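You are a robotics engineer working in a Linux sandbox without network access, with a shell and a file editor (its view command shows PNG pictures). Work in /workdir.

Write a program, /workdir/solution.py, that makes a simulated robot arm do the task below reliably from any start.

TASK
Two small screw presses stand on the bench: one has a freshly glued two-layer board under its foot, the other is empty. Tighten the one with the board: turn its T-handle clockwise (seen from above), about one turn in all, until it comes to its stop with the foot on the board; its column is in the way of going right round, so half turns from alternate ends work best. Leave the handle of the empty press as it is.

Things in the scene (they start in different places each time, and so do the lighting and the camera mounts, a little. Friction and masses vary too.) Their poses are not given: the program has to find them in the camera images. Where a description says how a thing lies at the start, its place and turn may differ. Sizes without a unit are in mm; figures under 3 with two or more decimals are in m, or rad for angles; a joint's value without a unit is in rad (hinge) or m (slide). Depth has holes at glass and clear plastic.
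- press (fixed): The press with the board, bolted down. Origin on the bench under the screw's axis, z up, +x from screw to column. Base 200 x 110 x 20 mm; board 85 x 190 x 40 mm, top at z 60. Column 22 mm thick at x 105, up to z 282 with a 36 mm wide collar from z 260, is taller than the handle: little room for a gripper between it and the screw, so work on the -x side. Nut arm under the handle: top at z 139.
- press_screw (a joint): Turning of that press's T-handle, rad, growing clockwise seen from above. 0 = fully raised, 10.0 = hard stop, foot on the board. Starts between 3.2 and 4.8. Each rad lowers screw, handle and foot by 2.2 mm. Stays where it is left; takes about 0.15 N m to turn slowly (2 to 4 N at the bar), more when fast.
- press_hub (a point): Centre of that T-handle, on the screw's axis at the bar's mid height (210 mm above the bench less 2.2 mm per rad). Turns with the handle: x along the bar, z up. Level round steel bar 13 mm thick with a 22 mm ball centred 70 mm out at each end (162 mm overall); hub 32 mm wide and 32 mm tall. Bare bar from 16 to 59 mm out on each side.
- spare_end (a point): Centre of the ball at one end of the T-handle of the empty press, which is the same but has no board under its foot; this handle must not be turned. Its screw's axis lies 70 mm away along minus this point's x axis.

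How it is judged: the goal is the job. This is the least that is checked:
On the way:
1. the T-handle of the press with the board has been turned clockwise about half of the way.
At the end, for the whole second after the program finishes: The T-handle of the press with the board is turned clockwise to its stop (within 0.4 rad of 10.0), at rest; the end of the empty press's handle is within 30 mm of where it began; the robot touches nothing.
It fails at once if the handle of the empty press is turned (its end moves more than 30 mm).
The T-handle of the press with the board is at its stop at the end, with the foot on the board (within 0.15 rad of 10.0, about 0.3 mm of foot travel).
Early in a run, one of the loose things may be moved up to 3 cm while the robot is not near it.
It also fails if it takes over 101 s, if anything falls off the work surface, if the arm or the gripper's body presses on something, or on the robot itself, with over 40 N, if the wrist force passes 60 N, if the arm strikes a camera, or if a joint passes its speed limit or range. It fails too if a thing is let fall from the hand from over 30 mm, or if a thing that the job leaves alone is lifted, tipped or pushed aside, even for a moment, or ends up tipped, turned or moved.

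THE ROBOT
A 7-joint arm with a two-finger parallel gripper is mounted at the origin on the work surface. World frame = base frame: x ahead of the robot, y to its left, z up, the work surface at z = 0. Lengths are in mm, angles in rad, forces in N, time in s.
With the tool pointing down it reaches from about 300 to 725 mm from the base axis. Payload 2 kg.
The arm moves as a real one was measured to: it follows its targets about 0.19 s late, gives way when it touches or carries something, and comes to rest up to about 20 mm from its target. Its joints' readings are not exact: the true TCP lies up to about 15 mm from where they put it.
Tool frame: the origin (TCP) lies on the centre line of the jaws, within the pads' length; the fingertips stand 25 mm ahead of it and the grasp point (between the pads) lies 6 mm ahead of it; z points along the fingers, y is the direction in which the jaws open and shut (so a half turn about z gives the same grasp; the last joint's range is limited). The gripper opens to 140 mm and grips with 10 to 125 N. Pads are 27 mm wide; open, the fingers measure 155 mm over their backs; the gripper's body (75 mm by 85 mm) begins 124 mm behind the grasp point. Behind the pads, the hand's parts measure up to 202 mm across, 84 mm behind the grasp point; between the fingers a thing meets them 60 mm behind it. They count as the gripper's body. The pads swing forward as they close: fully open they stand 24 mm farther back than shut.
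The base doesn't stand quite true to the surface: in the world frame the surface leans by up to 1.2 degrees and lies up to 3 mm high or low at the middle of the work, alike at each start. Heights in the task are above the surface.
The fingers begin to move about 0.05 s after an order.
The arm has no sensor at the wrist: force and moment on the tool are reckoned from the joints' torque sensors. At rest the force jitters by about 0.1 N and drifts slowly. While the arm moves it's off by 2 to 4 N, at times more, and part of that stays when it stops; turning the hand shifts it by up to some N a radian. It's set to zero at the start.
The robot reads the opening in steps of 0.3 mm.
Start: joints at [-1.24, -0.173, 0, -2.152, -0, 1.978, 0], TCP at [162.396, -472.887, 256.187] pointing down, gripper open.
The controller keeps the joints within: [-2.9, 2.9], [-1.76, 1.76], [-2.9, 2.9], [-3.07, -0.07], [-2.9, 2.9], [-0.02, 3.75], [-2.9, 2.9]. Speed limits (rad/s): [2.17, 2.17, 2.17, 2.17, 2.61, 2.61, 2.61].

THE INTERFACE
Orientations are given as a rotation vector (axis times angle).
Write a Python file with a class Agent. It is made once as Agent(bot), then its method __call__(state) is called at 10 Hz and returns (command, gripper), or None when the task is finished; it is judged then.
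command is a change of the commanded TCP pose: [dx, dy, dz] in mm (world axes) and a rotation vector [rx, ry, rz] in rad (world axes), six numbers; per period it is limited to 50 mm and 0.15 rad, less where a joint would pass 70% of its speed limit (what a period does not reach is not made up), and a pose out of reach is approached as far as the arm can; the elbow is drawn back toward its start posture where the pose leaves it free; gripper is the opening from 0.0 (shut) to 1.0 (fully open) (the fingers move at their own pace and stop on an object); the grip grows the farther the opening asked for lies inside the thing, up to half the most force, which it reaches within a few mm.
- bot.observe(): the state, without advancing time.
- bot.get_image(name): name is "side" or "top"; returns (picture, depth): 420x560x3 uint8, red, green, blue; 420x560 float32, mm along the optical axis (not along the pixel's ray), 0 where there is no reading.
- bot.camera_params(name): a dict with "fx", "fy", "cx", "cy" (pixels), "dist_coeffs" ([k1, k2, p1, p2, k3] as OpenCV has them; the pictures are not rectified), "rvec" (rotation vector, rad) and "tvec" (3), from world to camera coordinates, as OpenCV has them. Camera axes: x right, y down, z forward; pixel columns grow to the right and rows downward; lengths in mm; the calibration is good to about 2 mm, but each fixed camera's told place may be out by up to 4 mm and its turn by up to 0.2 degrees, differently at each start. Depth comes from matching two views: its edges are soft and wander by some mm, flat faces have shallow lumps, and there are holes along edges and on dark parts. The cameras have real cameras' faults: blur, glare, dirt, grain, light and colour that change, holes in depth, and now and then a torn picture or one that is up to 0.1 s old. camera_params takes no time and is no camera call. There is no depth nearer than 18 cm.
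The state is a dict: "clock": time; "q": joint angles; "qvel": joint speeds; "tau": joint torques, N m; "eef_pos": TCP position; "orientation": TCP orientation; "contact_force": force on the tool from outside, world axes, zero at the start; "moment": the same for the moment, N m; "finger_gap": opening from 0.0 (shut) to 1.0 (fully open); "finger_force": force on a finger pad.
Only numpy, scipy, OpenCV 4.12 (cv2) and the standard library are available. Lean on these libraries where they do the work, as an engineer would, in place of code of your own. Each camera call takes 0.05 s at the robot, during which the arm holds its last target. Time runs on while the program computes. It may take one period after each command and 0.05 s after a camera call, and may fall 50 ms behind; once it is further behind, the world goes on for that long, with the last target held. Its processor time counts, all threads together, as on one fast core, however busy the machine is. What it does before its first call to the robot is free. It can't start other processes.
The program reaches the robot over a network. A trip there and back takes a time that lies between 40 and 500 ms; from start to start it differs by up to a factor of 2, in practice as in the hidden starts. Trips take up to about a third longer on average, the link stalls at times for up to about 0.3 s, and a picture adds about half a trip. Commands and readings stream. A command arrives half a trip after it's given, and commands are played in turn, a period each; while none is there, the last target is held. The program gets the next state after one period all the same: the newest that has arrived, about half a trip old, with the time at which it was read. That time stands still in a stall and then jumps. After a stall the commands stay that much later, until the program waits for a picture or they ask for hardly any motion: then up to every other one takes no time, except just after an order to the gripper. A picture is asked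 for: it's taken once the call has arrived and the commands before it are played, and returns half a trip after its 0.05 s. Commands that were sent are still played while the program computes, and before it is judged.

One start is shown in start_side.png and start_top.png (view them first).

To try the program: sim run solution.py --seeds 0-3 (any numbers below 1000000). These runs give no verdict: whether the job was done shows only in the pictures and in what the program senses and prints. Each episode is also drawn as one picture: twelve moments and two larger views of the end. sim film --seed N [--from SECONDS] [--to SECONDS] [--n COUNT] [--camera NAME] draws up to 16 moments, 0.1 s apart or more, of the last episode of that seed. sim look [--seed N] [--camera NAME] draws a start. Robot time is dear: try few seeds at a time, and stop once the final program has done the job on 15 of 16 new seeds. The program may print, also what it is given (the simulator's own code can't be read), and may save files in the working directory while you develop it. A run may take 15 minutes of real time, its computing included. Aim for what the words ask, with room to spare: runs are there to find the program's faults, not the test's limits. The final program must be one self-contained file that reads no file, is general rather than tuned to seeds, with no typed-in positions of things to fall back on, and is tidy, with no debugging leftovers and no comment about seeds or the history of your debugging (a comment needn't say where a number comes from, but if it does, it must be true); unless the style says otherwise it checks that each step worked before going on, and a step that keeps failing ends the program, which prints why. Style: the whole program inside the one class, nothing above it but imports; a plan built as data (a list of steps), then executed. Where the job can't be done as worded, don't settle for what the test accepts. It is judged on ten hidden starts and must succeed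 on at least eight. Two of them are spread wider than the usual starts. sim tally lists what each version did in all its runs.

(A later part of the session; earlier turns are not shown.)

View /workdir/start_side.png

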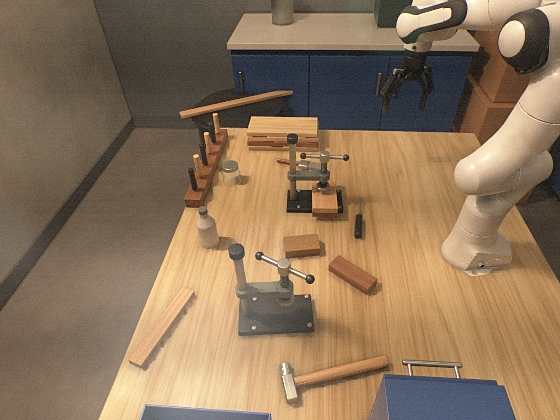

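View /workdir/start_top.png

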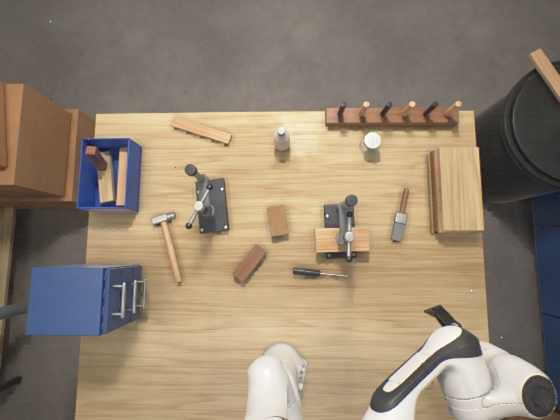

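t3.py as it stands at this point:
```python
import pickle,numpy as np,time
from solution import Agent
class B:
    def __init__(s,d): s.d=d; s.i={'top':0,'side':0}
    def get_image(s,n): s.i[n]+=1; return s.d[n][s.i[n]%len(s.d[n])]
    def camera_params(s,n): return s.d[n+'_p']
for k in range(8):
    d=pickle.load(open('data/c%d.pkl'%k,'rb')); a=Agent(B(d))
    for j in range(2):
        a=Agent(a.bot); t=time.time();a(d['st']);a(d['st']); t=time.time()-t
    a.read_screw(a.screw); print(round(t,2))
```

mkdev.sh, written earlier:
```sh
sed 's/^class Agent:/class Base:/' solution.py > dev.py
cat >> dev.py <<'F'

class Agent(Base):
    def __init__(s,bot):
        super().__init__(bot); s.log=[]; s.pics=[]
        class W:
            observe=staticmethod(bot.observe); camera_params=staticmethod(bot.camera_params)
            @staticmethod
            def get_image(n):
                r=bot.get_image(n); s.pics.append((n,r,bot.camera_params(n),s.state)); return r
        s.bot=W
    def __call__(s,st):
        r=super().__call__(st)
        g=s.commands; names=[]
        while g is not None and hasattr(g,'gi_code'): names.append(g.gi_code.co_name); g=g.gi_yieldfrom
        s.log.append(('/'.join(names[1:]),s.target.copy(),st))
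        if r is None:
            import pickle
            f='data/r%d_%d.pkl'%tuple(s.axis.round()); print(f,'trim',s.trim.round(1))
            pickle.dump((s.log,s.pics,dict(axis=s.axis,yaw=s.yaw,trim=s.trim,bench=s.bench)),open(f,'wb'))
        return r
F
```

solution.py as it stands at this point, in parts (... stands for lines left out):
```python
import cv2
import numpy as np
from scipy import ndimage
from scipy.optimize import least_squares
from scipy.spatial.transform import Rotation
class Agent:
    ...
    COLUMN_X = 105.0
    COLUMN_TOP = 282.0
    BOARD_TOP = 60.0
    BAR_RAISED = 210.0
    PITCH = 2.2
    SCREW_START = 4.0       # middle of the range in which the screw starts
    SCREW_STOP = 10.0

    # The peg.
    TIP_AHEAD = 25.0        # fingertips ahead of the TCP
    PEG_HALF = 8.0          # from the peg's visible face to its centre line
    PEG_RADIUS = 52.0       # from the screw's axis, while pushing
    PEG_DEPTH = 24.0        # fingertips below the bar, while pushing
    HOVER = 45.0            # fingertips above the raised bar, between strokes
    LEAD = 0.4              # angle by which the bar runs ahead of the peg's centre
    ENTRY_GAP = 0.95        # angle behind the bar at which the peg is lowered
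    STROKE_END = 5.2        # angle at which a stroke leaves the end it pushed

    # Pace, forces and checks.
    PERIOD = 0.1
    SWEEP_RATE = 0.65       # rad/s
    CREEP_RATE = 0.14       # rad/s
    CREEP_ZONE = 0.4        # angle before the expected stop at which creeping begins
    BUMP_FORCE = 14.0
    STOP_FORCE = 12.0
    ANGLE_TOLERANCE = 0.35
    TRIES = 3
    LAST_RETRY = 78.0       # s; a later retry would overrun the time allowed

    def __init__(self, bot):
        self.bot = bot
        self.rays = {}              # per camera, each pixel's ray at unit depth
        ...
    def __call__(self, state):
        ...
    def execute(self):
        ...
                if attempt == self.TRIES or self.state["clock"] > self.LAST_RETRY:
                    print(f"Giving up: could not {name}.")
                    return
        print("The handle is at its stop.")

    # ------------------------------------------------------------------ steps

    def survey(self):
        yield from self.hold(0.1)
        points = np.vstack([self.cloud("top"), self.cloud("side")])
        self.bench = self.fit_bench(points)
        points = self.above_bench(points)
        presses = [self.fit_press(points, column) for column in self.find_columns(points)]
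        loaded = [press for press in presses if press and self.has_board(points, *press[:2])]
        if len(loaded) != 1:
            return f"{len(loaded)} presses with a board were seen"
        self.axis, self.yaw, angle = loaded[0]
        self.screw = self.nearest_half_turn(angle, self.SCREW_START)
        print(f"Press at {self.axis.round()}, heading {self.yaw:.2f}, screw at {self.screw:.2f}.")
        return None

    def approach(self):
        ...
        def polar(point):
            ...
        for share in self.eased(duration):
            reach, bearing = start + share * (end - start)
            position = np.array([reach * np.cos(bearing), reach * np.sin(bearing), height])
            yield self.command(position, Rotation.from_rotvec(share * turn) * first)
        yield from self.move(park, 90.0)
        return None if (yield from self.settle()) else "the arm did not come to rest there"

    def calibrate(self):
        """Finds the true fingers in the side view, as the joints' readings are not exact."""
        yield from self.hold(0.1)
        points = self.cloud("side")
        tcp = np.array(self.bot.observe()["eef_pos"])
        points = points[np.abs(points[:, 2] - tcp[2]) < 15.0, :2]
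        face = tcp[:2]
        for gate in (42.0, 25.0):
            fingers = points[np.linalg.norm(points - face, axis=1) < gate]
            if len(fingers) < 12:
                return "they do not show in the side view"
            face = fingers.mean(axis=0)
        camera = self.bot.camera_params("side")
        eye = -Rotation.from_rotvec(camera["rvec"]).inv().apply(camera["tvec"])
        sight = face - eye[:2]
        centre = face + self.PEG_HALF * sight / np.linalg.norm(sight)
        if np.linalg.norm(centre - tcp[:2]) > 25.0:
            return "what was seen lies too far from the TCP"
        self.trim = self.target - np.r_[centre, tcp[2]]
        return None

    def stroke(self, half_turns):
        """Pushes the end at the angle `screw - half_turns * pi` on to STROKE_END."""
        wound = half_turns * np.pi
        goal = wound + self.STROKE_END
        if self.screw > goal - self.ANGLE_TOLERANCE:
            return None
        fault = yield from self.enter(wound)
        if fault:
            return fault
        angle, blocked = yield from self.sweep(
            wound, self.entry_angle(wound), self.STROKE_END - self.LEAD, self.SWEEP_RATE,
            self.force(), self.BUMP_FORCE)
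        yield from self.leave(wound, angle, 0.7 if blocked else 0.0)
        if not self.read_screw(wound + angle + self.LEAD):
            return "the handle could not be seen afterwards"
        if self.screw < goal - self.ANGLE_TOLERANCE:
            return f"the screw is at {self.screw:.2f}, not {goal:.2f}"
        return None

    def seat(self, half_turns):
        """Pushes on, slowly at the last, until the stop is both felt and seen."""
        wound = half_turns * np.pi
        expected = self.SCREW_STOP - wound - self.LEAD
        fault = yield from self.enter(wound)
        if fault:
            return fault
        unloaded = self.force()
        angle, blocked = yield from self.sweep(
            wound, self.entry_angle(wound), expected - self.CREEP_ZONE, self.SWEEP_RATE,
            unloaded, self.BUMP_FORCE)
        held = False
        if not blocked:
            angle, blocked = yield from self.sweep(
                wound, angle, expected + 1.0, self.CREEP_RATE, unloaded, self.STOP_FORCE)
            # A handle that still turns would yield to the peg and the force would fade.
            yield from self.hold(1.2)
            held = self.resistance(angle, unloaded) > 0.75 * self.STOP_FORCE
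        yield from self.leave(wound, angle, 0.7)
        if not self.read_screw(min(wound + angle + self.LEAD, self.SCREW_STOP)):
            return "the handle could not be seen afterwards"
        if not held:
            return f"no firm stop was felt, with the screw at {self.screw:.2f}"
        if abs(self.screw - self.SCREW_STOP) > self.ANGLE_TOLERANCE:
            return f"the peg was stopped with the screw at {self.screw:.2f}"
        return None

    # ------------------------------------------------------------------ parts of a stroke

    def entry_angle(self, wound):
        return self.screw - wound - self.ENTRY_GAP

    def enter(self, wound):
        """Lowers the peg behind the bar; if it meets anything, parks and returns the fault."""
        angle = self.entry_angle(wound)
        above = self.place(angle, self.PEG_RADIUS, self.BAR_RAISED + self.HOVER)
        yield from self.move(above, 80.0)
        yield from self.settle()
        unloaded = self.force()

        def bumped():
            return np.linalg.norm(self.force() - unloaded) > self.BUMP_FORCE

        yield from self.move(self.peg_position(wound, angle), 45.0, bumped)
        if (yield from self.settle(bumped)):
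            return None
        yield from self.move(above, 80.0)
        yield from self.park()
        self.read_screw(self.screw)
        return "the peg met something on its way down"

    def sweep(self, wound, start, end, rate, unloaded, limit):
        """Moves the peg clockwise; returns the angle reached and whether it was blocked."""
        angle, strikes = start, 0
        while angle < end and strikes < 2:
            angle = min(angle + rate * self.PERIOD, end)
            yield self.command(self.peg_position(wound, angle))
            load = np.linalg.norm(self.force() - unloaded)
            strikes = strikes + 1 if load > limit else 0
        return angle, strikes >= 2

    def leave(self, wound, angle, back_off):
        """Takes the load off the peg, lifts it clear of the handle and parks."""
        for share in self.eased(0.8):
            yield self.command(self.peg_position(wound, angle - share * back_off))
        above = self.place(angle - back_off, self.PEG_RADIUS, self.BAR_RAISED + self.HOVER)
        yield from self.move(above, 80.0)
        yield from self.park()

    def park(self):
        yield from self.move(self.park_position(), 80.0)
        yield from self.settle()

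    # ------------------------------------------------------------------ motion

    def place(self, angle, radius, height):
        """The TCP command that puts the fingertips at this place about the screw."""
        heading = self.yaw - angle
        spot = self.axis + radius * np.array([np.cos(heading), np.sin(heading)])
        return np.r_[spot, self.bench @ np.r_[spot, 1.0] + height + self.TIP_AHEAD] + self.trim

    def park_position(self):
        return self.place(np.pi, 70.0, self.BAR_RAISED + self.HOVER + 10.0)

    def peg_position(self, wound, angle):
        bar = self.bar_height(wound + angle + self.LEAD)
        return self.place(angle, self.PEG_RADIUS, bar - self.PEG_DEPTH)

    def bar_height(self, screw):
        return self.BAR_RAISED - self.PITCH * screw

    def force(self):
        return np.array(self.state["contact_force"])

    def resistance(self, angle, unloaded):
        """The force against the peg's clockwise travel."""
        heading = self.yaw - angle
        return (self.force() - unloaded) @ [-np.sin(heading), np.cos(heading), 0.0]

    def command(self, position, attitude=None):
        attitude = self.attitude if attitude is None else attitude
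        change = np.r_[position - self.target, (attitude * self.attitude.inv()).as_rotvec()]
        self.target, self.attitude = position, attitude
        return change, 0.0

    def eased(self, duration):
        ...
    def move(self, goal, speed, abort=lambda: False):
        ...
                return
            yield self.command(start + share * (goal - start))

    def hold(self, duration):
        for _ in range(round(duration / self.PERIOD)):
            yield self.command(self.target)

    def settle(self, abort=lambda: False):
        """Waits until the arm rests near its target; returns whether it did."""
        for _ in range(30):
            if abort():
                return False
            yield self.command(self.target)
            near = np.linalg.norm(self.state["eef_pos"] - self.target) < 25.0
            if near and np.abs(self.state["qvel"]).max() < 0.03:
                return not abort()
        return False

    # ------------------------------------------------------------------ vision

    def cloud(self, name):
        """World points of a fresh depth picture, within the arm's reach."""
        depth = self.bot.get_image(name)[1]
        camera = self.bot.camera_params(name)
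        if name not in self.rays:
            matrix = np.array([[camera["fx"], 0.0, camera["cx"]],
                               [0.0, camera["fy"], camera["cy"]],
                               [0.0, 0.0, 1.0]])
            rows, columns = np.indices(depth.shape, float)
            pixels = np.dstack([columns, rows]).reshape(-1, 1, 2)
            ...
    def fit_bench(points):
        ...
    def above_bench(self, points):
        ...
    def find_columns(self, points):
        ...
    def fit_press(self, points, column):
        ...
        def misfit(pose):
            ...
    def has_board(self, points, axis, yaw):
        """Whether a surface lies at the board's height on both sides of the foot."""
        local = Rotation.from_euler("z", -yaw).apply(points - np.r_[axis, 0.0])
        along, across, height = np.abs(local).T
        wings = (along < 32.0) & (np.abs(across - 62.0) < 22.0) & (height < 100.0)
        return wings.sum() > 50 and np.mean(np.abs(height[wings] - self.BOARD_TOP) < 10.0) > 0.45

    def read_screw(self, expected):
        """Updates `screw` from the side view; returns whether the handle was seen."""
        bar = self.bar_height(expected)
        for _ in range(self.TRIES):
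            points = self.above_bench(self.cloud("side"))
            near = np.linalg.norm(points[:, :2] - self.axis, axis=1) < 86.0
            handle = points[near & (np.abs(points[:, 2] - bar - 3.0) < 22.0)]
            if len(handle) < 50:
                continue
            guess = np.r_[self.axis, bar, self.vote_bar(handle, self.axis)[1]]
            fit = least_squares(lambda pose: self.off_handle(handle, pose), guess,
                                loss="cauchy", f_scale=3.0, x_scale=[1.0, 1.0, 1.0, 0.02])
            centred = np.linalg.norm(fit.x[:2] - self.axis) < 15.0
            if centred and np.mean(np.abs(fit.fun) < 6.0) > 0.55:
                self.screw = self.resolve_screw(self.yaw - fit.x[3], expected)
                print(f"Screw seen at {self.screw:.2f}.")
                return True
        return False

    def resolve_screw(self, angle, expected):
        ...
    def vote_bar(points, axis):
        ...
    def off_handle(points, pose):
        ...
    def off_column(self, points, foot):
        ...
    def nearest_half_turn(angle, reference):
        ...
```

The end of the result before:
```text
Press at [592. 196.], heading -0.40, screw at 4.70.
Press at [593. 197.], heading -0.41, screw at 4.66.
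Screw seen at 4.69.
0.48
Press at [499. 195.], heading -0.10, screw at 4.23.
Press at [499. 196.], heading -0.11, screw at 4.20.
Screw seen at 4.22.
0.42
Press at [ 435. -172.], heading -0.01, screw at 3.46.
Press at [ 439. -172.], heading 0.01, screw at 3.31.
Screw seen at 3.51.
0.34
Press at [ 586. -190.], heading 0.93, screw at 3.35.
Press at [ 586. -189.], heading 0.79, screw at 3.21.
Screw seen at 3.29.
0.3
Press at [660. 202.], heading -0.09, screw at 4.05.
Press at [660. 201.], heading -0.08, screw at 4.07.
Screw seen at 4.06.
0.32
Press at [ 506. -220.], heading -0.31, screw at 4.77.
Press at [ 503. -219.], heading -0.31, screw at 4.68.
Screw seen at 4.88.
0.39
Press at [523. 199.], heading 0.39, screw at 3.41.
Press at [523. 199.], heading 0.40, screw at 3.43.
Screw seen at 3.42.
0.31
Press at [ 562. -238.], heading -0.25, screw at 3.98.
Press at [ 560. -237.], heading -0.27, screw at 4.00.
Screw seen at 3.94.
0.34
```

```bash
cd /workdir; sim run dev.py --seeds 1-2; cat > l2.py <<'E'
import pickle,numpy as np,sys
np.set_printoptions(precision=1,suppress=True,linewidth=200)
log,pics,p=pickle.load(open(sys.argv[1],'rb'))
def pol(x):
    d=(x-p['trim'])[:2]-p['axis']; return '%.2f %.0f z%.0f'%((p['yaw']-np.arctan2(d[1],d[0]))%(2*np.pi),np.hypot(*d),x[2])
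for t,c,s in log[::int(sys.argv[2])]:
    if len(sys.argv)>3 and not any(a in t for a in sys.argv[3:]): continue
    print(t,round(s['clock'],1),pol(c),'|',pol(s['eef_pos']),s['contact_force'],round(s['finger_gap'],3))
E
```

```text
seed 1: ran (60.53 s, 0.12 s of it while the program computed)
  peaks (forces smoothed over 0.04 s; joint_speed as a share of its limit): {'wrist_N': 13.99, 'joint_speed': 0.24}
  printed:
    Press at [ 587. -189.], heading 0.82, screw at 3.22.
    Screw seen at 5.12.
    Screw seen at 8.21.
    Screw seen at 10.04.
    The handle is at its stop.
    data/r587_-189.pkl trim [ -2.2 -11.4   2. ]
seed 2: ran (59.45 s, 0.12 s of it while the program computed)
  peaks (forces smoothed over 0.04 s; joint_speed as a share of its limit): {'wrist_N': 14.37, 'joint_speed': 0.24}
  printed:
    Press at [500. 195.], heading -0.09, screw at 4.32.
    Try 1 to bring the hand to the press failed: the arm did not come to rest there.
    Screw seen at 5.12.
    Screw seen at 8.27.
    Screw seen at 9.96.
    The handle is at its stop.
    data/r500_195.pkl trim [ 1.6 -6.7  0.3]
seed 1 drawn, picture: /workdir/pics/film_12_1.png
seed 2 drawn, picture: /workdir/pics/film_12_2.png
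2 run
```

View /workdir/pics/film_12_1.png

```bash
cd /workdir; python3 l2.py data/r500_195.pkl 3; python3 - <<'E'
import pickle,numpy as np
for f in('r500_195','r587_-189'):
  log,_,_=pickle.load(open(f'data/{f}.pkl','rb'))
  print([ (round(s['clock'],1),round(np.abs(s['qvel']).max(),3),int(np.abs(s['qvel']).argmax())) for t,c,s in log if 'settle' in t])
E
```

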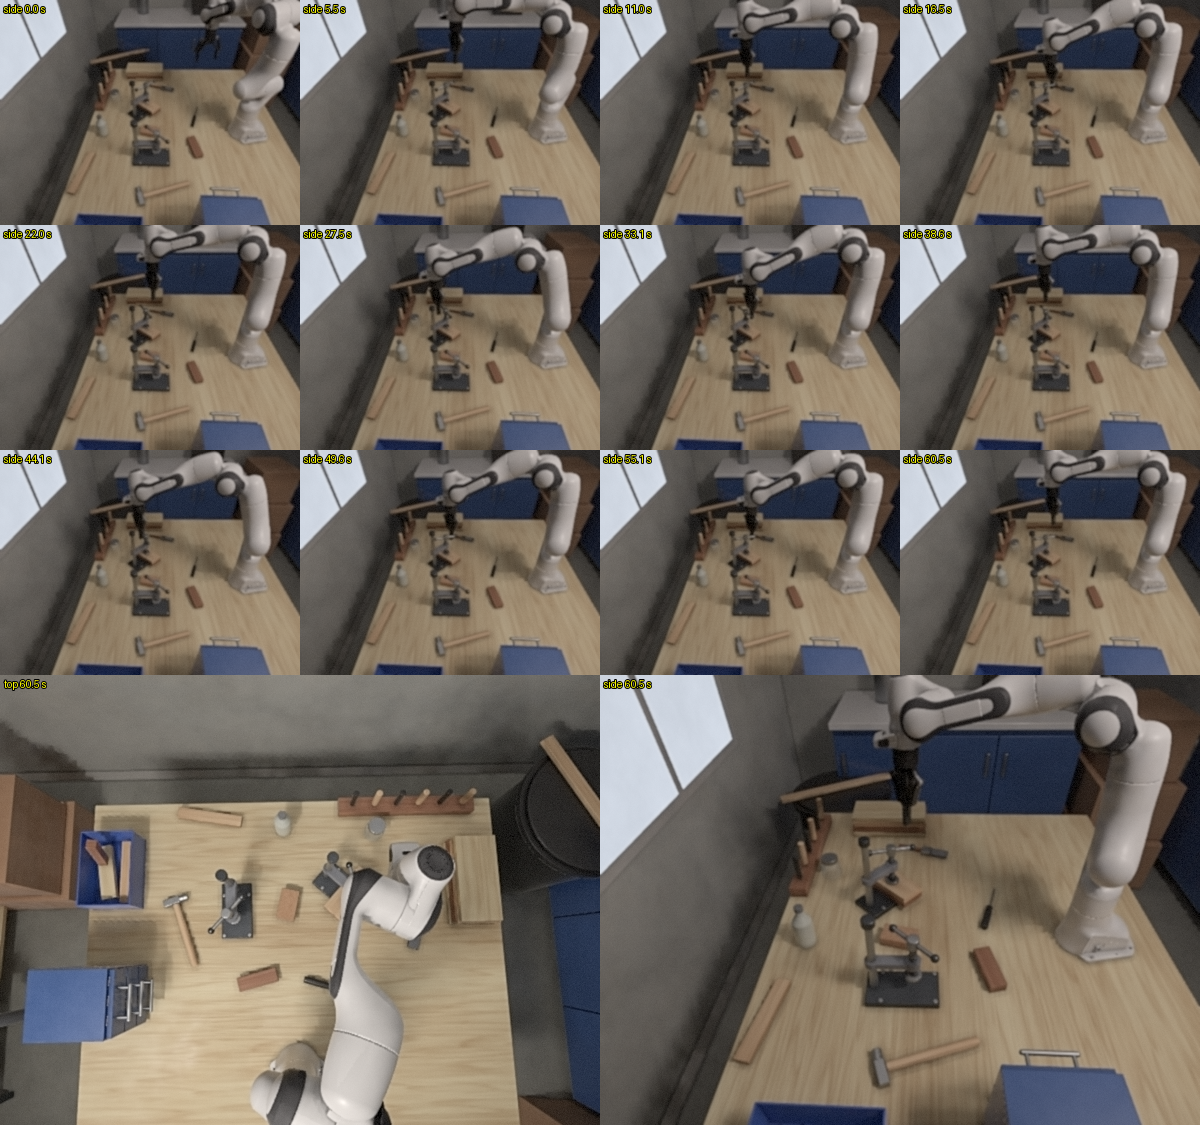

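```text
survey/hold 0.0 1.95 743 z254 | 1.95 743 z254 [0. 0. 0.] 0.999
approach/move 1.4 1.95 743 z277 | 1.95 743 z254 [ 0.5 -0.1  0.4] 0.0
approach/move 1.7 1.95 743 z326 | 1.95 743 z254 [ 0.5 -0.2  0.4] 0.0
approach/move 2.0 1.95 743 z361 | 1.95 745 z263 [-0.1  0.3 -1.4] 0.0
approach 2.3 1.94 737 z364 | 1.95 746 z311 [-0.4  0.4  0. ] 0.0
approach 2.6 1.90 703 z364 | 1.95 745 z350 [-0.3 -0.8 -0.1] 0.0
approach 2.9 1.84 641 z364 | 1.95 743 z361 [-1.1 -0.7 -1.8] 0.0
approach 3.2 1.75 552 z364 | 1.92 718 z361 [-1.3 -1.  -0.4] 0.0
approach 3.5 1.66 442 z364 | 1.86 674 z360 [ 0.2  0.7 -0. ] 0.0
approach 3.8 1.58 321 z364 | 1.75 576 z359 [-1.2 -0.6  0.3] 0.0
approach 4.1 1.57 204 z364 | 1.66 481 z360 [ 2.1 -1.1  0.6] 0.0
approach 4.4 1.76 108 z364 | 1.56 347 z362 [ 1.   0.3 -0.6] 0.0
approach 4.7 2.48 61 z364 | 1.52 232 z363 [ 0.8 -0.2  0.4] 0.0
approach 5.0 3.14 68 z364 | 1.62 121 z363 [ 1.  1. -1.] 0.0
approach/move 5.3 3.23 73 z362 | 2.14 60 z364 [ 0.2  2.9 -1.1] 0.0
approach/move 5.6 3.23 73 z332 | 3.04 56 z363 [ 0.2  1.1 -0.4] 0.0
approach/move 5.9 3.23 73 z295 | 3.28 67 z363 [0.  1.4 0.3] 0.0
approach/settle 6.2 3.23 73 z286 | 3.25 72 z345 [-0.4  0.   0.6] 0.0
approach/settle 6.5 3.23 73 z286 | 3.25 74 z307 [-1.1 -0.1  0.2] 0.0
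approach/settle 6.8 3.23 73 z286 | 3.23 75 z286 [ 1.5  0.  -0.8] 0.0
approach/settle 7.1 3.23 73 z286 | 3.23 75 z288 [-0.9 -0.   0.2] 0.0
approach/settle 7.4 3.23 73 z286 | 3.23 75 z288 [-1.4  1.8  0.2] 0.0
approach/settle 7.7 3.23 73 z286 | 3.23 75 z288 [-1.5  1.1 -0.4] 0.0
approach/settle 8.0 3.23 73 z286 | 3.23 75 z288 [-1.2  0.9 -0.2] 0.0
approach/settle 8.3 3.23 73 z286 | 3.23 75 z288 [-1.4  1.1 -0.1] 0.0
approach/settle 8.6 3.23 73 z286 | 3.23 75 z288 [-1.   0.8 -0.4] 0.0
approach/settle 8.9 3.23 73 z286 | 3.23 75 z288 [-0.6  0.6 -0.3] 0.0
approach/move 9.2 3.23 73 z289 | 3.23 75 z288 [-0.6  0.4 -0.5] 0.0
approach/move 9.5 3.23 73 z325 | 3.23 75 z288 [-0.7  0.2 -0.3] 0.0
approach/move 9.8 3.23 73 z361 | 3.23 75 z288 [-1.1  0.5 -0. ] 0.0
approach 10.1 3.23 73 z364 | 3.27 71 z303 [ 0.8 -0.6 -1.6] 0.0
approach 10.4 3.23 73 z364 | 3.28 71 z346 [-0.3  0.5  0.2] 0.0
approach 10.7 3.23 73 z364 | 3.28 71 z361 [ 1.7  1.6 -0.3] 0.0
approach/move 11.0 3.23 73 z362 | 3.27 71 z361 [ 1.  -0.6 -1.1] 0.0
approach/move 11.3 3.23 73 z332 | 3.27 71 z361 [ 1.  -0.3 -0.4] 0.0
approach/move 11.6 3.23 73 z295 | 3.27 71 z361 [ 0.6 -0.5 -0.6] 0.0
approach/settle 11.8 3.23 73 z286 | 3.25 73 z352 [0.5 0.4 0.5] 0.0
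approach/settle 12.2 3.23 73 z286 | 3.24 73 z306 [ 0.1 -0.9 -1.5] 0.0
approach/settle 12.5 3.23 73 z286 | 3.23 75 z287 [-0.2  0.6 -0.4] 0.0
stroke/enter/move 13.4 3.27 65 z283 | 3.24 74 z286 [-0.9 -0.7  0.6] 0.0
stroke/enter/move 13.7 3.37 52 z276 | 3.24 74 z286 [-0.8 -0.5  0.5] 0.0
stroke/enter/move 14.0 3.37 52 z274 | 3.24 72 z286 [-1.6 -0.8 -1.4] 0.0
stroke/enter/move 14.3 3.37 52 z263 | 3.27 62 z276 [-0.2  2.5  1.6] 0.0
stroke/enter/move 14.6 3.37 52 z244 | 3.31 58 z272 [0.2 1.6 0.4] 0.0
stroke/enter/move 14.9 3.37 52 z225 | 3.34 56 z268 [-0.9  0.5  0.5] 0.0
stroke/enter/move 15.2 3.37 52 z208 | 3.36 54 z251 [1.2 0.6 0.7] 0.0
stroke/enter/move 15.5 3.37 52 z200 | 3.36 54 z233 [0.1 2.2 0.9] 0.0
stroke/enter/settle 15.8 3.37 52 z199 | 3.36 54 z213 [-0.4  2.2 -0.2] 0.0
stroke/enter/settle 16.1 3.37 52 z199 | 3.36 54 z203 [-0.6  0.9  0.3] 0.0
stroke/sweep 16.4 3.56 52 z199 | 3.36 54 z200 [ 1.5  0.2 -0.9] 0.0
stroke/sweep 16.7 3.76 52 z198 | 3.36 54 z200 [ 1.5  0.1 -0.6] 0.0
stroke/sweep 17.0 3.95 52 z198 | 3.43 56 z199 [ 0.4  0.5 -2.3] 0.0
stroke/sweep 17.3 4.15 52 z197 | 3.53 57 z197 [-1.1  0.7  0.2] 0.0
stroke/sweep 17.6 4.34 52 z197 | 3.68 55 z197 [ 0.2 -0.6  0.9] 0.0
stroke/sweep 17.9 4.54 52 z196 | 3.87 53 z196 [-3.5 -1.7  0.8] -0.0
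stroke/sweep 18.2 4.73 52 z196 | 4.01 51 z196 [-2.5 -1.5  1.9] -0.0
stroke/leave 18.5 4.80 52 z196 | 4.20 50 z195 [-3.5 -1.5  0.1] -0.0
stroke/leave 18.8 4.80 52 z196 | 4.36 48 z194 [-3.9 -0.5  2.3] 0.0
stroke/leave 19.0 4.80 52 z196 | 4.44 48 z194 [-5.4 -0.1  0.8] 0.0
stroke/leave/move 19.4 4.80 52 z202 | 4.58 49 z193 [-2.6 -1.  -0.1] 0.0
stroke/leave/move 19.7 4.80 52 z230 | 4.59 49 z192 [-3.6 -0.5 -0. ] 0.0
stroke/leave/move 20.0 4.80 52 z263 | 4.60 49 z193 [-2.8  0.5 -3.4] 0.0
stroke/leave/move 20.3 4.80 52 z276 | 4.65 52 z208 [-3.   1.2 -2.7] -0.0
stroke/leave/park/move 20.6 4.57 45 z278 | 4.78 56 z244 [-0.4 -0.3 -0.9] -0.0
stroke/leave/park/move 20.9 3.81 42 z281 | 4.83 57 z271 [-0.6  2.1 -0.1] -0.0
stroke/leave/park/move 21.2 3.27 60 z285 | 4.79 54 z272 [-0.5  1.3 -0.3] -0.0
stroke/leave/park/move 21.5 3.14 70 z286 | 4.40 44 z276 [-0.3  1.2  0.3] -0.0
stroke/leave/park/settle 21.8 3.14 70 z286 | 3.69 46 z282 [ 1.   1.1 -0.4] -0.0
stroke/leave/park/settle 22.1 3.14 70 z286 | 3.30 63 z285 [1.  1.8 1.1] -0.0
stroke/enter/move 23.0 3.11 65 z286 | 3.25 67 z284 [-0.4 -1.6 -0.9] -0.0
stroke/enter/move 23.3 2.85 44 z284 | 3.25 67 z284 [-0.5 -1.6 -0.7] -0.0
stroke/enter/move 23.6 1.95 29 z281 | 3.22 66 z284 [-0.1  2.  -1.1] -0.0
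stroke/enter/move 23.9 1.18 43 z279 | 3.01 58 z283 [-0.1  1.7 -1.5] -0.0
stroke/enter/move 24.2 1.03 52 z278 | 2.51 39 z281 [0.6 1.  1.7] -0.0
stroke/enter/settle 24.5 1.03 52 z278 | 1.55 38 z278 [0.5 0.1 1.6] -0.0
stroke/enter/settle 24.8 1.03 52 z278 | 1.18 48 z275 [-0.3  0.3  0.4] -0.0
stroke/enter/move 25.1 1.03 52 z276 | 1.12 49 z275 [-0.1  0.5 -1.5] -0.0
stroke/enter/move 25.4 1.03 52 z264 | 1.12 49 z276 [-1.   0.9 -1.6] -0.0
stroke/enter/move 25.7 1.03 52 z246 | 1.12 50 z276 [-1.   0.3 -1.1] -0.0
stroke/enter/move 26.0 1.03 52 z225 | 1.10 50 z271 [ 0.4  0.  -0. ] -0.0
stroke/enter/move 26.3 1.03 52 z209 | 1.06 51 z256 [-1.1  0.1  0.4] -0.0
stroke/enter/move 26.6 1.03 52 z200 | 1.05 51 z233 [-1.2  0.9  0.2] -0.0
stroke/enter/settle 26.9 1.03 52 z199 | 1.06 51 z215 [-0.1  1.3 -0.5] -0.0
stroke/enter/settle 27.2 1.03 52 z199 | 1.06 51 z203 [ 0.6 -0.1 -0.5] -0.0
stroke/sweep 27.5 1.16 52 z199 | 1.07 51 z200 [-0.3 -0.7  0.7] -0.0
stroke/sweep 27.9 1.36 52 z198 | 1.06 51 z200 [-0.1 -0.5  0.8] -0.0
stroke/sweep 28.1 1.55 52 z198 | 1.08 51 z199 [1.1 0.5 0.8] -0.0
stroke/sweep 28.4 1.75 52 z197 | 1.21 51 z195 [ 2.   0.4 -0.8] -0.0
stroke/sweep 28.7 1.94 52 z197 | 1.41 50 z195 [ 0.8  1.3 -0.2] -0.0
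stroke/sweep 29.0 2.14 52 z196 | 1.56 50 z195 [ 2.5 -0.6 -2. ] -0.0
stroke/sweep 29.3 2.33 52 z195 | 1.64 49 z195 [ 3.6 -0.1 -1.1] -0.0
stroke/sweep 29.6 2.53 52 z195 | 1.80 46 z195 [ 4.2 -1.7 -1.7] 0.0
stroke/sweep 29.9 2.72 52 z194 | 1.98 45 z194 [ 4.  -1.4 -1.4] -0.0
stroke/sweep 30.2 2.92 52 z194 | 2.15 44 z194 [ 3.8 -1.6  0.3] -0.0
stroke/sweep 30.5 3.11 52 z193 | 2.37 43 z194 [ 4.1 -3.  -0.9] -0.0
stroke/sweep 30.6 3.31 52 z192 | 2.44 43 z194 [ 3.6 -3.5  0.4] -0.0
stroke/sweep 31.1 3.50 52 z192 | 2.77 42 z194 [ 2.6 -4.  -0.3] -0.0
stroke/sweep 31.4 3.70 52 z191 | 2.90 43 z194 [ 3.8 -4.   1.1] -0.0
stroke/sweep 31.7 3.89 52 z191 | 3.08 46 z194 [ 2.5 -4.7  1.4] -0.0
stroke/sweep 32.0 4.09 52 z190 | 3.26 47 z193 [-0.3 -5.1  1.4] -0.0
stroke/sweep 32.3 4.28 52 z190 | 3.44 46 z192 [-0.5 -4.9  2. ] -0.0
stroke/sweep 32.6 4.48 52 z190 | 3.64 45 z190 [-2.5 -5.8  1.5] -0.0
stroke/sweep 32.9 4.67 52 z189 | 3.87 44 z188 [-2.2 -4.3  1.5] -0.0
stroke/leave 33.2 4.80 52 z189 | 4.08 45 z187 [-3.8 -4.   1.2] -0.0
stroke/leave 33.5 4.80 52 z189 | 4.25 45 z186 [-4.  -1.9  1. ] 0.0
stroke/leave 33.8 4.80 52 z189 | 4.43 43 z185 [-5.6 -2.8  0.3] 0.0
stroke/leave/move 34.1 4.80 52 z196 | 4.56 45 z185 [-3.9 -1.2 -0.6] 0.0
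stroke/leave/move 34.4 4.80 52 z226 | 4.58 46 z185 [-2.8 -0.8 -0.7] 0.0
stroke/leave/move 34.7 4.80 52 z261 | 4.59 46 z185 [-3.3 -1.1 -2. ] 0.0
stroke/leave/move 35.0 4.80 52 z276 | 4.62 48 z192 [-3.9  0.2 -4. ] -0.0
stroke/leave/park/move 35.3 4.57 45 z278 | 4.71 52 z218 [-0.7  3.  -4.1] -0.0
stroke/leave/park/move 35.6 3.81 42 z281 | 4.87 54 z263 [1.6 1.1 0.4] -0.0
stroke/leave/park/move 35.9 3.27 60 z285 | 4.86 53 z272 [ 1.2  0.2 -1.1] -0.0
stroke/leave/park/move 36.2 3.14 70 z286 | 4.69 46 z274 [ 1.1  1.3 -0.2] -0.0
stroke/leave/park/settle 36.5 3.14 70 z286 | 4.01 38 z279 [ 0.   0.  -0.5] -0.0
stroke/leave/park/settle 36.8 3.14 70 z286 | 3.32 54 z285 [-0.3  1.4 -0.7] -0.0
stroke/leave/park/settle 37.1 3.14 70 z286 | 3.20 63 z285 [ 1.2  2.3 -0.4] -0.0
seat/enter/move 38.2 3.06 60 z285 | 3.19 64 z284 [0.7 2.2 0.5] -0.0
seat/enter/move 38.5 2.65 37 z283 | 3.19 64 z284 [0.8 1.7 0.5] -0.0
seat/enter/move 38.7 1.60 32 z281 | 3.13 62 z284 [-1.3  1.8  0.1] -0.0
seat/enter/move 39.1 1.10 48 z279 | 2.83 50 z283 [-1.7  1.  -0.4] -0.0
seat/enter/settle 39.3 1.04 52 z278 | 2.25 36 z280 [-1.   0.3 -0.9] -0.0
seat/enter/settle 39.7 1.04 52 z278 | 1.34 43 z277 [ 0.   0.1 -0.5] -0.0
seat/enter/settle 40.0 1.04 52 z278 | 1.14 49 z275 [-1.3  0.3 -0.2] -0.0
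seat/enter/move 40.3 1.04 52 z274 | 1.12 49 z276 [-0.1 -1.2  0.1] -0.0
seat/enter/move 40.6 1.04 52 z261 | 1.12 50 z276 [-0.9  0.5 -1.1] -0.0
seat/enter/move 40.8 1.04 52 z242 | 1.13 50 z275 [-0.9  1.2 -0.5] -0.0
seat/enter/move 41.1 1.04 52 z222 | 1.08 50 z268 [-0.7  0.4  0.3] -0.0
seat/enter/move 41.5 1.04 52 z205 | 1.06 51 z249 [-0.4  0.4 -0.6] 0.0
seat/enter/move 41.8 1.04 52 z194 | 1.06 51 z227 [ 0.1  0.2 -0.8] -0.0
seat/enter/settle 42.0 1.04 52 z192 | 1.06 51 z211 [0.4 0.8 0.7] -0.0
seat/enter/settle 42.3 1.04 52 z192 | 1.07 51 z198 [-0.5  0.1  0.3] -0.0
seat/sweep 42.7 1.17 52 z192 | 1.07 51 z194 [ 0.6 -0.1  2. ] -0.0
seat/sweep 43.0 1.36 52 z192 | 1.07 51 z194 [-0.5 -0.3  1.2] -0.0
seat/sweep 43.3 1.56 52 z191 | 1.10 51 z192 [0.  0.2 0.1] -0.0
seat/sweep 43.6 1.75 52 z190 | 1.23 51 z188 [ 1.5  0.6 -0. ] -0.0
seat/sweep 43.8 1.95 52 z190 | 1.38 50 z188 [0.9 0.2 0.6] -0.0
seat/sweep 44.1 2.14 52 z189 | 1.57 50 z188 [ 2.9 -0.9 -2. ] -0.0
seat/sweep 44.5 2.34 52 z189 | 1.62 49 z188 [ 3.3 -0.6 -0.2] -0.0
seat/sweep 44.8 2.53 52 z188 | 1.76 47 z188 [ 4.1 -0.2 -2.5] 0.0
seat/sweep 45.1 2.73 52 z187 | 1.94 45 z187 [ 5.3  0.3 -1.5] -0.0
seat/sweep 45.4 2.92 52 z187 | 2.12 45 z187 [ 4.  -0.2 -1.2] -0.0
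seat/sweep 45.7 2.96 52 z187 | 2.34 43 z187 [ 4.1 -2.7 -0.6] -0.0
seat/sweep 46.0 3.00 52 z186 | 2.54 42 z187 [ 4.  -3.   0.3] -0.0
seat/sweep 46.3 3.04 52 z186 | 2.70 42 z187 [ 3.7 -3.5  0.3] -0.0
seat/sweep 46.6 3.08 52 z186 | 2.74 42 z187 [ 3.1 -3.  -1. ] -0.0
seat/sweep 46.9 3.13 52 z186 | 2.78 42 z187 [ 3.4 -3.6  0.5] -0.0
seat/sweep 47.2 3.17 52 z186 | 2.84 43 z187 [ 1.2 -4.8 -1. ] -0.0
seat/sweep 47.5 3.21 52 z186 | 2.89 43 z187 [ 2.4 -4.3  1.2] -0.0
seat/sweep 47.8 3.25 52 z186 | 2.94 44 z187 [ 1.6 -2.9  1.5] -0.0
seat/sweep 48.0 3.29 52 z185 | 2.99 44 z187 [ 2.5 -3.3  1.2] -0.0
seat/sweep 48.4 3.34 52 z185 | 3.04 45 z187 [ 2.5 -3.9  0.4] -0.0
seat/sweep 48.7 3.38 52 z185 | 3.09 46 z187 [ 1.3 -4.2  0.2] -0.0
seat/sweep 49.0 3.42 52 z185 | 3.13 47 z187 [ 0.8 -0.4  0.1] -0.0
seat/sweep 49.3 3.46 52 z185 | 3.17 48 z187 [ 1.3 -2.7  0.3] -0.0
seat/sweep 49.6 3.50 52 z185 | 3.20 49 z186 [ 1.6 -3.1  1.1] -0.0
seat/sweep 49.9 3.55 52 z185 | 3.23 50 z186 [ 1.  -1.9  0.9] -0.0
seat/sweep 50.2 3.59 52 z185 | 3.26 50 z186 [ 0.6 -3.2  1.1] -0.0
seat/sweep 50.5 3.63 52 z185 | 3.30 50 z186 [ 0.7 -2.4  1.9] -0.0
seat/sweep 50.8 3.67 52 z184 | 3.32 50 z185 [ 0.2 -4.7  1.9] -0.0
seat/sweep 51.1 3.71 52 z184 | 3.32 50 z185 [-1.6 -4.8  3.3] -0.0
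seat/sweep 51.4 3.76 52 z184 | 3.32 50 z185 [-2.  -4.8  2.9] -0.0
seat/sweep 51.7 3.80 52 z184 | 3.32 50 z185 [-2.4 -6.8  4.4] -0.0
seat/sweep 52.0 3.84 52 z184 | 3.33 50 z186 [-3.5 -6.9  4.6] -0.0
seat/sweep 52.3 3.88 52 z184 | 3.33 50 z186 [-2.9 -6.8  5.4] -0.0
seat/sweep 52.6 3.92 52 z184 | 3.33 50 z186 [-3.8 -8.3  5.2] -0.0
seat/sweep 52.9 3.97 52 z184 | 3.33 50 z186 [-5.3 -9.7  5.2] -0.0
seat/hold 53.1 3.97 52 z184 | 3.33 50 z186 [-6.2 -9.5  5.4] -0.0
seat/hold 53.4 3.97 52 z184 | 3.33 50 z186 [-6.4 -9.7  4.4] -0.0
seat/hold 53.8 3.97 52 z184 | 3.33 50 z186 [-7.4 -9.5  5.3] -0.0
seat/hold 54.1 3.97 52 z184 | 3.33 50 z186 [-7.2 -9.4  5.3] -0.0
seat/leave 54.4 3.75 52 z184 | 3.33 50 z186 [-7.3 -9.5  5.3] -0.0
seat/leave 54.7 3.37 52 z185 | 3.33 50 z186 [-7.2 -9.6  5.3] -0.0
seat/leave/move 55.0 3.27 52 z187 | 3.32 50 z186 [-7.4 -7.9  5.8] -0.0
seat/leave/move 55.2 3.27 52 z208 | 3.30 50 z186 [-2.5  0.1  2.4] -0.0
seat/leave/move 55.6 3.27 52 z243 | 3.25 49 z184 [ 1.  -0.1 -0.8] -0.0
seat/leave/move 55.9 3.27 52 z270 | 3.27 47 z193 [-0.3  0.8  0.3] -0.0
seat/leave/park/move 56.2 3.25 54 z277 | 3.26 47 z226 [ 0.6  0.2 -0.2] -0.0
seat/leave/park/move 56.5 3.15 68 z285 | 3.26 47 z259 [-0.5  1.6 -1. ] -0.0
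seat/leave/park/settle 56.8 3.14 70 z286 | 3.25 47 z271 [-0.9 -1.  -2. ] -0.0
seat/leave/park/settle 57.1 3.14 70 z286 | 3.18 54 z279 [-0.9  0.8  0.1] -0.0
 57.4 3.14 70 z286 | 3.14 60 z285 [-0.5  0.1 -0. ] -0.0
[(6.2, np.float64(0.307), 3), (6.3, np.float64(0.341), 3), (6.4, np.float64(0.335), 5), (6.5, np.float64(0.292), 5), (6.6, np.float64(0.205), 5), (6.7, np.float64(0.162), 0), (6.8, np.float64(0.148), 0), (6.9, np.float64(0.145), 0), (7.0, np.float64(0.136), 0), (7.1, np.float64(0.132), 0), (7.2, np.float64(0.129), 0), (7.3, np.float64(0.123), 0), (7.4, np.float64(0.118), 0), (7.5, np.float64(0.115), 0), (7.6, np.float64(0.108), 0), (7.7, np.float64(0.105), 0), (7.8, np.float64(0.102), 0), (7.9, np.float64(0.097), 0), (8.0, np.float64(0.094), 0), (8.1, np.float64(0.092), 0), (8.2, np.float64(0.091), 0), (8.3, np.float64(0.086), 0), (8.4, np.float64(0.081), 0), (8.5, np.float64(0.077), 0), (8.6, np.float64(0.075), 0), (8.7, np.float64(0.074), 0), (8.8, np.float64(0.07), 0), (8.9, np.float64(0.067), 0), (9.0, np.float64(0.065), 0), (9.1, np.float64(0.065), 0), (11.8, np.float64(0.188), 3), (12.0, np.float64(0.281), 5), (12.1, np.float64(0.322), 5), (12.2, np.float64(0.284), 5), (12.2, np.float64(0.254), 5), (12.4, np.float64(0.121), 3), (12.5, np.float64(0.059), 5), (13.8, np.float64(0.009), 5), (15.7, np.float64(0.146), 5), (15.8, np.float64(0.126), 5), (15.9, np.float64(0.102), 5), (16.0, np.float64(0.088), 5), (16.1, np.float64(0.065), 5), (21.6, np.float64(0.359), 1), (21.7, np.float64(0.365), 1), (21.8, np.float64(0.345), 1), (21.9, np.float64(0.299), 1), (22.0, np.float64(0.22), 1), (22.1, np.float64(0.14), 1), (22.2, np.float64(0.072), 3), (24.3, np.float64(0.241), 1), (24.4, np.float64(0.234), 1), (24.5, np.float64(0.204), 1), (24.6, np.float64(0.176), 3), (24.7, np.float64(0.126), 3), (24.8, np.float64(0.079), 3), (24.9, np.float64(0.034), 3), (26.9, np.float64(0.146), 5), (26.9, np.float64(0.13), 5), (27.0, np.float64(0.112), 5), (27.1, np.float64(0.088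), 5), (27.2, np.float64(0.063), 5), (27.3, np.float64(0.033), 5), (36.3, np.float64(0.304), 3), (36.4, np.float64(0.349), 1), (36.5, np.float64(0.363), 1), (36.6, np.float64(0.346), 1), (36.7, np.float64(0.327), 1), (36.8, np.float64(0.239), 1), (36.9, np.float64(0.175), 1), (37.0, np.float64(0.107), 1), (37.1, np.float64(0.036), 3), (39.3, np.float64(0.233), 1), (39.5, np.float64(0.225), 1), (39.5, np.float64(0.205), 3), (39.7, np.float64(0.161), 3), (39.8, np.float64(0.12), 3), (39.9, np.float64(0.07), 3), (40.0, np.float64(0.031), 3), (42.0, np.float64(0.134), 5), (42.2, np.float64(0.113), 5), (42.3, np.float64(0.089), 5), (42.3, np.float64(0.074), 5), (42.5, np.float64(0.043), 5), (56.7, np.float64(0.076), 5), (56.8, np.float64(0.044), 5), (56.8, np.float64(0.067), 5), (57.0, np.float64(0.109), 5), (57.1, np.float64(0.117), 1), (57.2, np.float64(0.111), 1), (57.3, np.float64(0.066), 1)]
[(6.3, np.float64(0.151), 3), (6.4, np.float64(0.264), 3), (6.5, np.float64(0.308), 3), (6.6, np.float64(0.295), 3), (6.7, np.float64(0.242), 3), (6.7, np.float64(0.212), 3), (6.9, np.float64(0.067), 3), (7.0, np.float64(0.063), 2), (7.1, np.float64(0.059), 0), (7.2, np.float64(0.058), 2), (7.3, np.float64(0.057), 2), (7.4, np.float64(0.056), 2), (7.5, np.float64(0.053), 2), (7.6, np.float64(0.05), 2), (7.7, np.float64(0.049), 2), (7.8, np.float64(0.048), 2), (7.9, np.float64(0.045), 2), (8.0, np.float64(0.044), 2), (8.1, np.float64(0.04), 2), (8.2, np.float64(0.041), 2), (8.3, np.float64(0.039), 2), (8.4, np.float64(0.037), 2), (8.5, np.float64(0.037), 2), (8.6, np.float64(0.034), 2), (8.7, np.float64(0.034), 2), (8.8, np.float64(0.031), 2), (8.9, np.float64(0.031), 2), (9.0, np.float64(0.031), 2), (10.6, np.float64(0.027), 5), (10.7, np.float64(0.132), 3), (10.8, np.float64(0.276), 3), (10.9, np.float64(0.311), 3), (11.0, np.float64(0.331), 3), (11.1, np.float64(0.279), 3), (11.2, np.float64(0.161), 3), (11.3, np.float64(0.095), 3), (11.4, np.float64(0.033), 3), (13.1, np.float64(0.151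), 5), (13.3, np.float64(0.133), 5), (13.4, np.float64(0.115), 5), (13.5, np.float64(0.096), 5), (13.6, np.float64(0.064), 5), (13.7, np.float64(0.04), 5), (20.8, np.float64(0.198), 6), (20.8, np.float64(0.2), 6), (21.0, np.float64(0.184), 6), (21.1, np.float64(0.15), 6), (21.2, np.float64(0.111), 6), (21.3, np.float64(0.077), 3), (21.4, np.float64(0.041), 3), (23.6, np.float64(0.357), 3), (23.7, np.float64(0.361), 3), (23.8, np.float64(0.344), 3), (23.9, np.float64(0.31), 3), (23.9, np.float64(0.266), 3), (24.1, np.float64(0.176), 3), (24.2, np.float64(0.101), 3), (24.3, np.float64(0.056), 3), (24.3, np.float64(0.032), 3), (26.2, np.float64(0.146), 5), (26.4, np.float64(0.127), 5), (26.5, np.float64(0.108), 5), (26.6, np.float64(0.085), 5), (26.6, np.float64(0.067), 5), (26.8, np.float64(0.031), 3), (35.9, np.float64(0.193), 6), (35.9, np.float64(0.2), 6), (36.1, np.float64(0.184), 6), (36.1, np.float64(0.163), 6), (36.3, np.float64(0.122), 6), (36.4, np.float64(0.084), 3), (36.5, np.float64(0.047), 3), (38.7, np.float64(0.359), 3), (38.8, np.float64(0.36), 3), (38.9, np.float64(0.344), 3), (39.0, np.float64(0.316), 3), (39.0, np.float64(0.28), 3), (39.2, np.float64(0.162), 3), (39.3, np.float64(0.096), 3), (39.4, np.float64(0.049), 3), (41.5, np.float64(0.139), 5), (41.6, np.float64(0.123), 5), (41.7, np.float64(0.1), 5), (41.8, np.float64(0.08), 5), (41.9, np.float64(0.065), 5), (42.0, np.float64(0.037), 5), (57.6, np.float64(0.111), 5), (57.7, np.float64(0.055), 5), (57.8, np.float64(0.042), 5), (57.9, np.float64(0.063), 6), (58.0, np.float64(0.116), 6), (58.1, np.float64(0.112), 6), (58.2, np.float64(0.076), 6)]
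```

```bash
cd /workdir; cat > ed.py <<'E'
s=open('solution.py').read()
def rep(a,b):
    global s
    assert s.count(a)==1,a
    s=s.replace(a,b)
def between(a,b,new):
    global s
    i=s.index(a); j=s.index(b,i); s=s[:i]+new+s[j:]
rep("PEG_RADIUS = 52.0       # from the screw's axis, while pushing","PEG_RADIUS = 56.0       # from the screw's axis; under load the peg runs a little inside")
rep("    STROKE_END = 5.2 ","    FIRST_ENTRY = 0.65      # below this angle the hand would come too near the column\n    STROKE_END = 5.3 ")
rep("CREEP_RATE = 0.14 ","CREEP_RATE = 0.18 ")
rep("    CREEP_ZONE = 0.4        # angle before the expected stop at which creeping begins\n","    CREEP_ZONE = 0.3        # angle before the expected stop at which creeping begins\n    OVERTRAVEL = 1.4        # angle past it that may be commanded, as the arm gives way\n")
rep("    BUMP_FORCE = 14.0\n    STOP_FORCE = 12.0\n","    BUMP_FORCE = 12.0       # N, on the way down\n    STOP_FORCE = 12.0       # N, against the peg's travel\n    JAM_FORCE = 22.0        # N, in any direction while pushing\n")
rep("ANGLE_TOLERANCE = 0.35","ANGLE_TOLERANCE = 0.4")
rep('''np.vstack([self.cloud("top"), self.cloud("side")])''','''np.vstack([self.cloud(name) for name in ("top", "side") * 2])''')
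rep('''    def survey(self):
''','''    def survey(self):
        """Finds the presses by their columns and keeps the one that holds the board."""
''')
between("    def calibrate(self):","    # ------------------------------------------------------------------ motion",'''    def calibrate(self):
        """Sets the trim from the fingers as seen, as the joints' readings are not exact."""
        tcp = np.array(self.state["eef_pos"])
        centre = self.find_fingers(tcp)
        if centre is None:
            yield from self.move(self.target + [-15.0, 0.0, 25.0], 60.0)
            yield from self.settle()
            return "they do not show near the TCP in the side view"
        self.trim = self.target - np.r_[centre, tcp[2]]
        return None

    def stroke(self, half_turns):
        """Pushes the end at the angle `screw - half_turns * pi` on to STROKE_END."""
        wound = half_turns * np.pi
        goal = wound + self.STROKE_END
        if self.screw > goal - self.ANGLE_TOLERANCE:
            return None
        fault = yield from self.enter(wound)
        if fault:
            return fault
        yield from self.sweep(wound, self.entry_angle(wound), self.STROKE_END - self.LEAD,
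                              self.SWEEP_RATE, self.force())
        yield from self.hold(1.0)
        if not (yield from self.leave(wound)):
            return "the handle could not be seen afterwards"
        if self.screw < goal - self.ANGLE_TOLERANCE:
            return f"the screw is at {self.screw:.2f}, not {goal:.2f}"
        return None

    def seat(self, half_turns):
        """Pushes on, slowly at the last, until the stop is both felt and seen."""
        wound = half_turns * np.pi
        expected = self.SCREW_STOP - wound - self.LEAD
        fault = yield from self.enter(wound)
        if fault:
            return fault
        unloaded = self.force()
        angle = yield from self.sweep(wound, self.entry_angle(wound), expected - self.CREEP_ZONE,
                                      self.SWEEP_RATE, unloaded)
        yield from self.sweep(wound, angle, expected + self.OVERTRAVEL, self.CREEP_RATE, unloaded)
        # A handle that still turns would yield to the peg and the force would fade.
        yield from self.hold(1.5)
        resistance = self.resistance(unloaded)
        if not (yield from self.leave(wound)):
            return "the handle could not be seen afterwards"
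        if resistance < 0.75 * self.STOP_FORCE:
            return f"no firm stop was felt ({resistance:.1f} N)"
        if abs(self.screw - self.SCREW_STOP) > self.ANGLE_TOLERANCE:
            return f"the peg was stopped with the screw at {self.screw:.2f}"
        print(f"The stop held against {resistance:.1f} N.")
        return None

    # ------------------------------------------------------------------ parts of a stroke

    def entry_angle(self, wound):
        return self.screw - wound - self.ENTRY_GAP

    def enter(self, wound):
        """Lowers the peg behind the bar; if it meets anything, parks and returns the fault."""
        angle = self.entry_angle(wound)
        if angle < self.FIRST_ENTRY:
            return "the end to be pushed is too near the column"
        above = self.hover_position(angle)
        yield from self.move(above, 80.0)
        yield from self.settle()
        unloaded = self.force()

        def bumped():
            return np.linalg.norm(self.force() - unloaded) > self.BUMP_FORCE

        goal = self.peg_position(wound, angle)
        yield from self.move(goal, 45.0, bumped)
        settled = yield from self.settle(bumped)
        if settled and self.state["eef_pos"][2] < goal[2] + 0.6 * self.PEG_DEPTH:
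            return None
        yield from self.move(above, 80.0)
        yield from self.park()
        self.read_screw(self.screw)
        return "the peg did not get down behind the bar"

    def sweep(self, wound, angle, end, rate, unloaded):
        """Moves the peg clockwise until `end` or until it is held; returns the angle commanded."""
        strikes = 0
        while angle < end and strikes < 3:
            angle = min(angle + rate * self.PERIOD, end)
            yield self.command(self.peg_position(wound, angle))
            jammed = np.linalg.norm(self.force() - unloaded) > self.JAM_FORCE
            strikes = strikes + 1 if jammed or self.resistance(unloaded) > self.STOP_FORCE else 0
        return angle

    def leave(self, wound):
        """Backs the peg off the bar, parks and looks; returns whether the handle was seen."""
        reached = self.peg_angle()
        yield from self.move(self.peg_position(wound, reached - 0.25), 40.0)
        yield from self.move(self.hover_position(reached - 0.25), 80.0)
        yield from self.park()
        return self.read_screw(wound + reached + self.LEAD)

    def park(self):
        yield from self.move(self.park_position(), 80.0)
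        yield from self.settle()

''')
rep('''    def peg_position(self''','''    def hover_position(self, angle):
        return self.place(angle, self.PEG_RADIUS, self.BAR_RAISED + self.HOVER)

    def peg_position(self''')
between("    def resistance(self","    def command(self",'''    def peg_angle(self):
        """Where the peg is about the screw, which under load is short of its target."""
        x, y = (self.state["eef_pos"] - self.trim)[:2] - self.axis
        return (self.yaw - np.arctan2(y, x)) % (2.0 * np.pi)

    def resistance(self, unloaded):
        """The force against the peg's clockwise travel."""
        heading = self.yaw - self.peg_angle()
        return (self.force() - unloaded) @ [-np.sin(heading), np.cos(heading), 0.0]

''')
between("    def settle(self","    # ------------------------------------------------------------------ vision",'''    def settle(self, abort=lambda: False):
        """Waits until the TCP rests near its target; returns whether it did."""
        calm = 0
        for _ in range(40):
            before = self.state
            yield self.command(self.target)
            if abort():
                return False
            elapsed = self.state["clock"] - before["clock"]
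            if elapsed > 0:
                speed = np.linalg.norm(self.state["eef_pos"] - before["eef_pos"]) / elapsed
                near = np.linalg.norm(self.state["eef_pos"] - self.target) < 25.0
                calm = calm + 1 if near and speed < 10.0 else 0
            if calm == 3:
                return True
        return False

''')
rep('''    def read_screw(self''','''    def find_fingers(self, tcp):
        """World x, y of the shut fingers' centre line in the side view, or None."""
        points = self.cloud("side")
        points = points[np.abs(points[:, 2] - tcp[2]) < 15.0, :2]
        face = tcp[:2]
        for gate in (42.0, 25.0):
            fingers = points[np.linalg.norm(points - face, axis=1) < gate]
            if len(fingers) < 12:
                return None
            face = fingers.mean(axis=0)
        camera = self.bot.camera_params("side")
        eye = -Rotation.from_rotvec(camera["rvec"]).inv().apply(camera["tvec"])
        sight = face - eye[:2]
        centre = face + self.PEG_HALF * sight / np.linalg.norm(sight)
        return centre if np.linalg.norm(centre - tcp[:2]) < 25.0 else None

    def read_screw(self''')
open('solution.py','w').write(s)
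E
python3 ed.py && sh mkdev.sh && python3 t3.py | grep Press && sim run dev.py --seeds 4-7
```

```text
Press at [593. 197.], heading -0.40, screw at 4.68.
Press at [593. 197.], heading -0.41, screw at 4.67.
Press at [500. 196.], heading -0.10, screw at 4.21.
Press at [500. 196.], heading -0.10, screw at 4.21.
Press at [ 436. -172.], heading -0.01, screw at 3.30.
Press at [ 436. -172.], heading -0.01, screw at 3.30.
Press at [ 586. -189.], heading 0.80, screw at 3.21.
Press at [ 586. -189.], heading 0.80, screw at 3.21.
Press at [660. 201.], heading -0.09, screw at 4.06.
Press at [660. 201.], heading -0.09, screw at 4.06.
Press at [ 504. -220.], heading -0.32, screw at 4.85.
Press at [ 504. -220.], heading -0.32, screw at 4.85.
Press at [523. 199.], heading 0.39, screw at 3.42.
Press at [523. 199.], heading 0.39, screw at 3.42.
Press at [ 561. -237.], heading -0.27, screw at 3.99.
Press at [ 561. -237.], heading -0.27, screw at 3.99.
seed 4: ran (63.73 s, 0.19 s of it while the program computed)
  peaks (forces smoothed over 0.04 s; joint_speed as a share of its limit): {'wrist_N': 17.2, 'joint_speed': 0.29}
  printed:
    Press at [659. 202.], heading -0.09, screw at 4.06.
    Screw seen at 5.18.
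    Screw seen at 8.32.
    Screw seen at 10.01.
    The stop held against 13.5 N.
    The handle is at its stop.
    data/r659_202.pkl trim [ 3.4 -1.3  3.4]
seed 5: ran (56.03 s, 0.17 s of it while the program computed)
  peaks (forces smoothed over 0.04 s; joint_speed as a share of its limit): {'wrist_N': 17.1, 'joint_speed': 0.23}
  printed:
    Press at [ 505. -219.], heading -0.35, screw at 4.69.
    Screw seen at 5.18.
    Screw seen at 8.12.
    Screw seen at 9.98.
    The stop held against 16.4 N.
    The handle is at its stop.
    data/r505_-219.pkl trim [-2.  -4.4 -0.1]
seed 6: ran (61.73 s, 0.18 s of it while the program computed)
  peaks (forces smoothed over 0.04 s; joint_speed as a share of its limit): {'wrist_N': 16.2, 'joint_speed': 0.24}
  printed:
    Press at [522. 199.], heading 0.39, screw at 3.38.
    Screw seen at 5.13.
    Screw seen at 8.28.
    Screw seen at 9.98.
    The stop held against 15.5 N.
    The handle is at its stop.
    data/r522_199.pkl trim [ 6.5 -8.  -1.1]
seed 7: ran (57.77 s, 0.2 s of it while the program computed)
  peaks (forces smoothed over 0.04 s; joint_speed as a share of its limit): {'wrist_N': 14.66, 'joint_speed': 0.22}
  printed:
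    Press at [ 561. -239.], heading -0.27, screw at 3.99.
    Screw seen at 4.98.
    Screw seen at 8.15.
    Screw seen at 10.12.
    The stop held against 13.7 N.
    The handle is at its stop.
    data/r561_-239.pkl trim [-3.7 -0.3  0.6]
seed 4 drawn, picture: /workdir/pics/film_16_4.png
seed 5 drawn, picture: /workdir/pics/film_16_5.png
seed 6 drawn, picture: /workdir/pics/film_16_6.png
seed 7 drawn, picture: /workdir/pics/film_16_7.png
4 run
```

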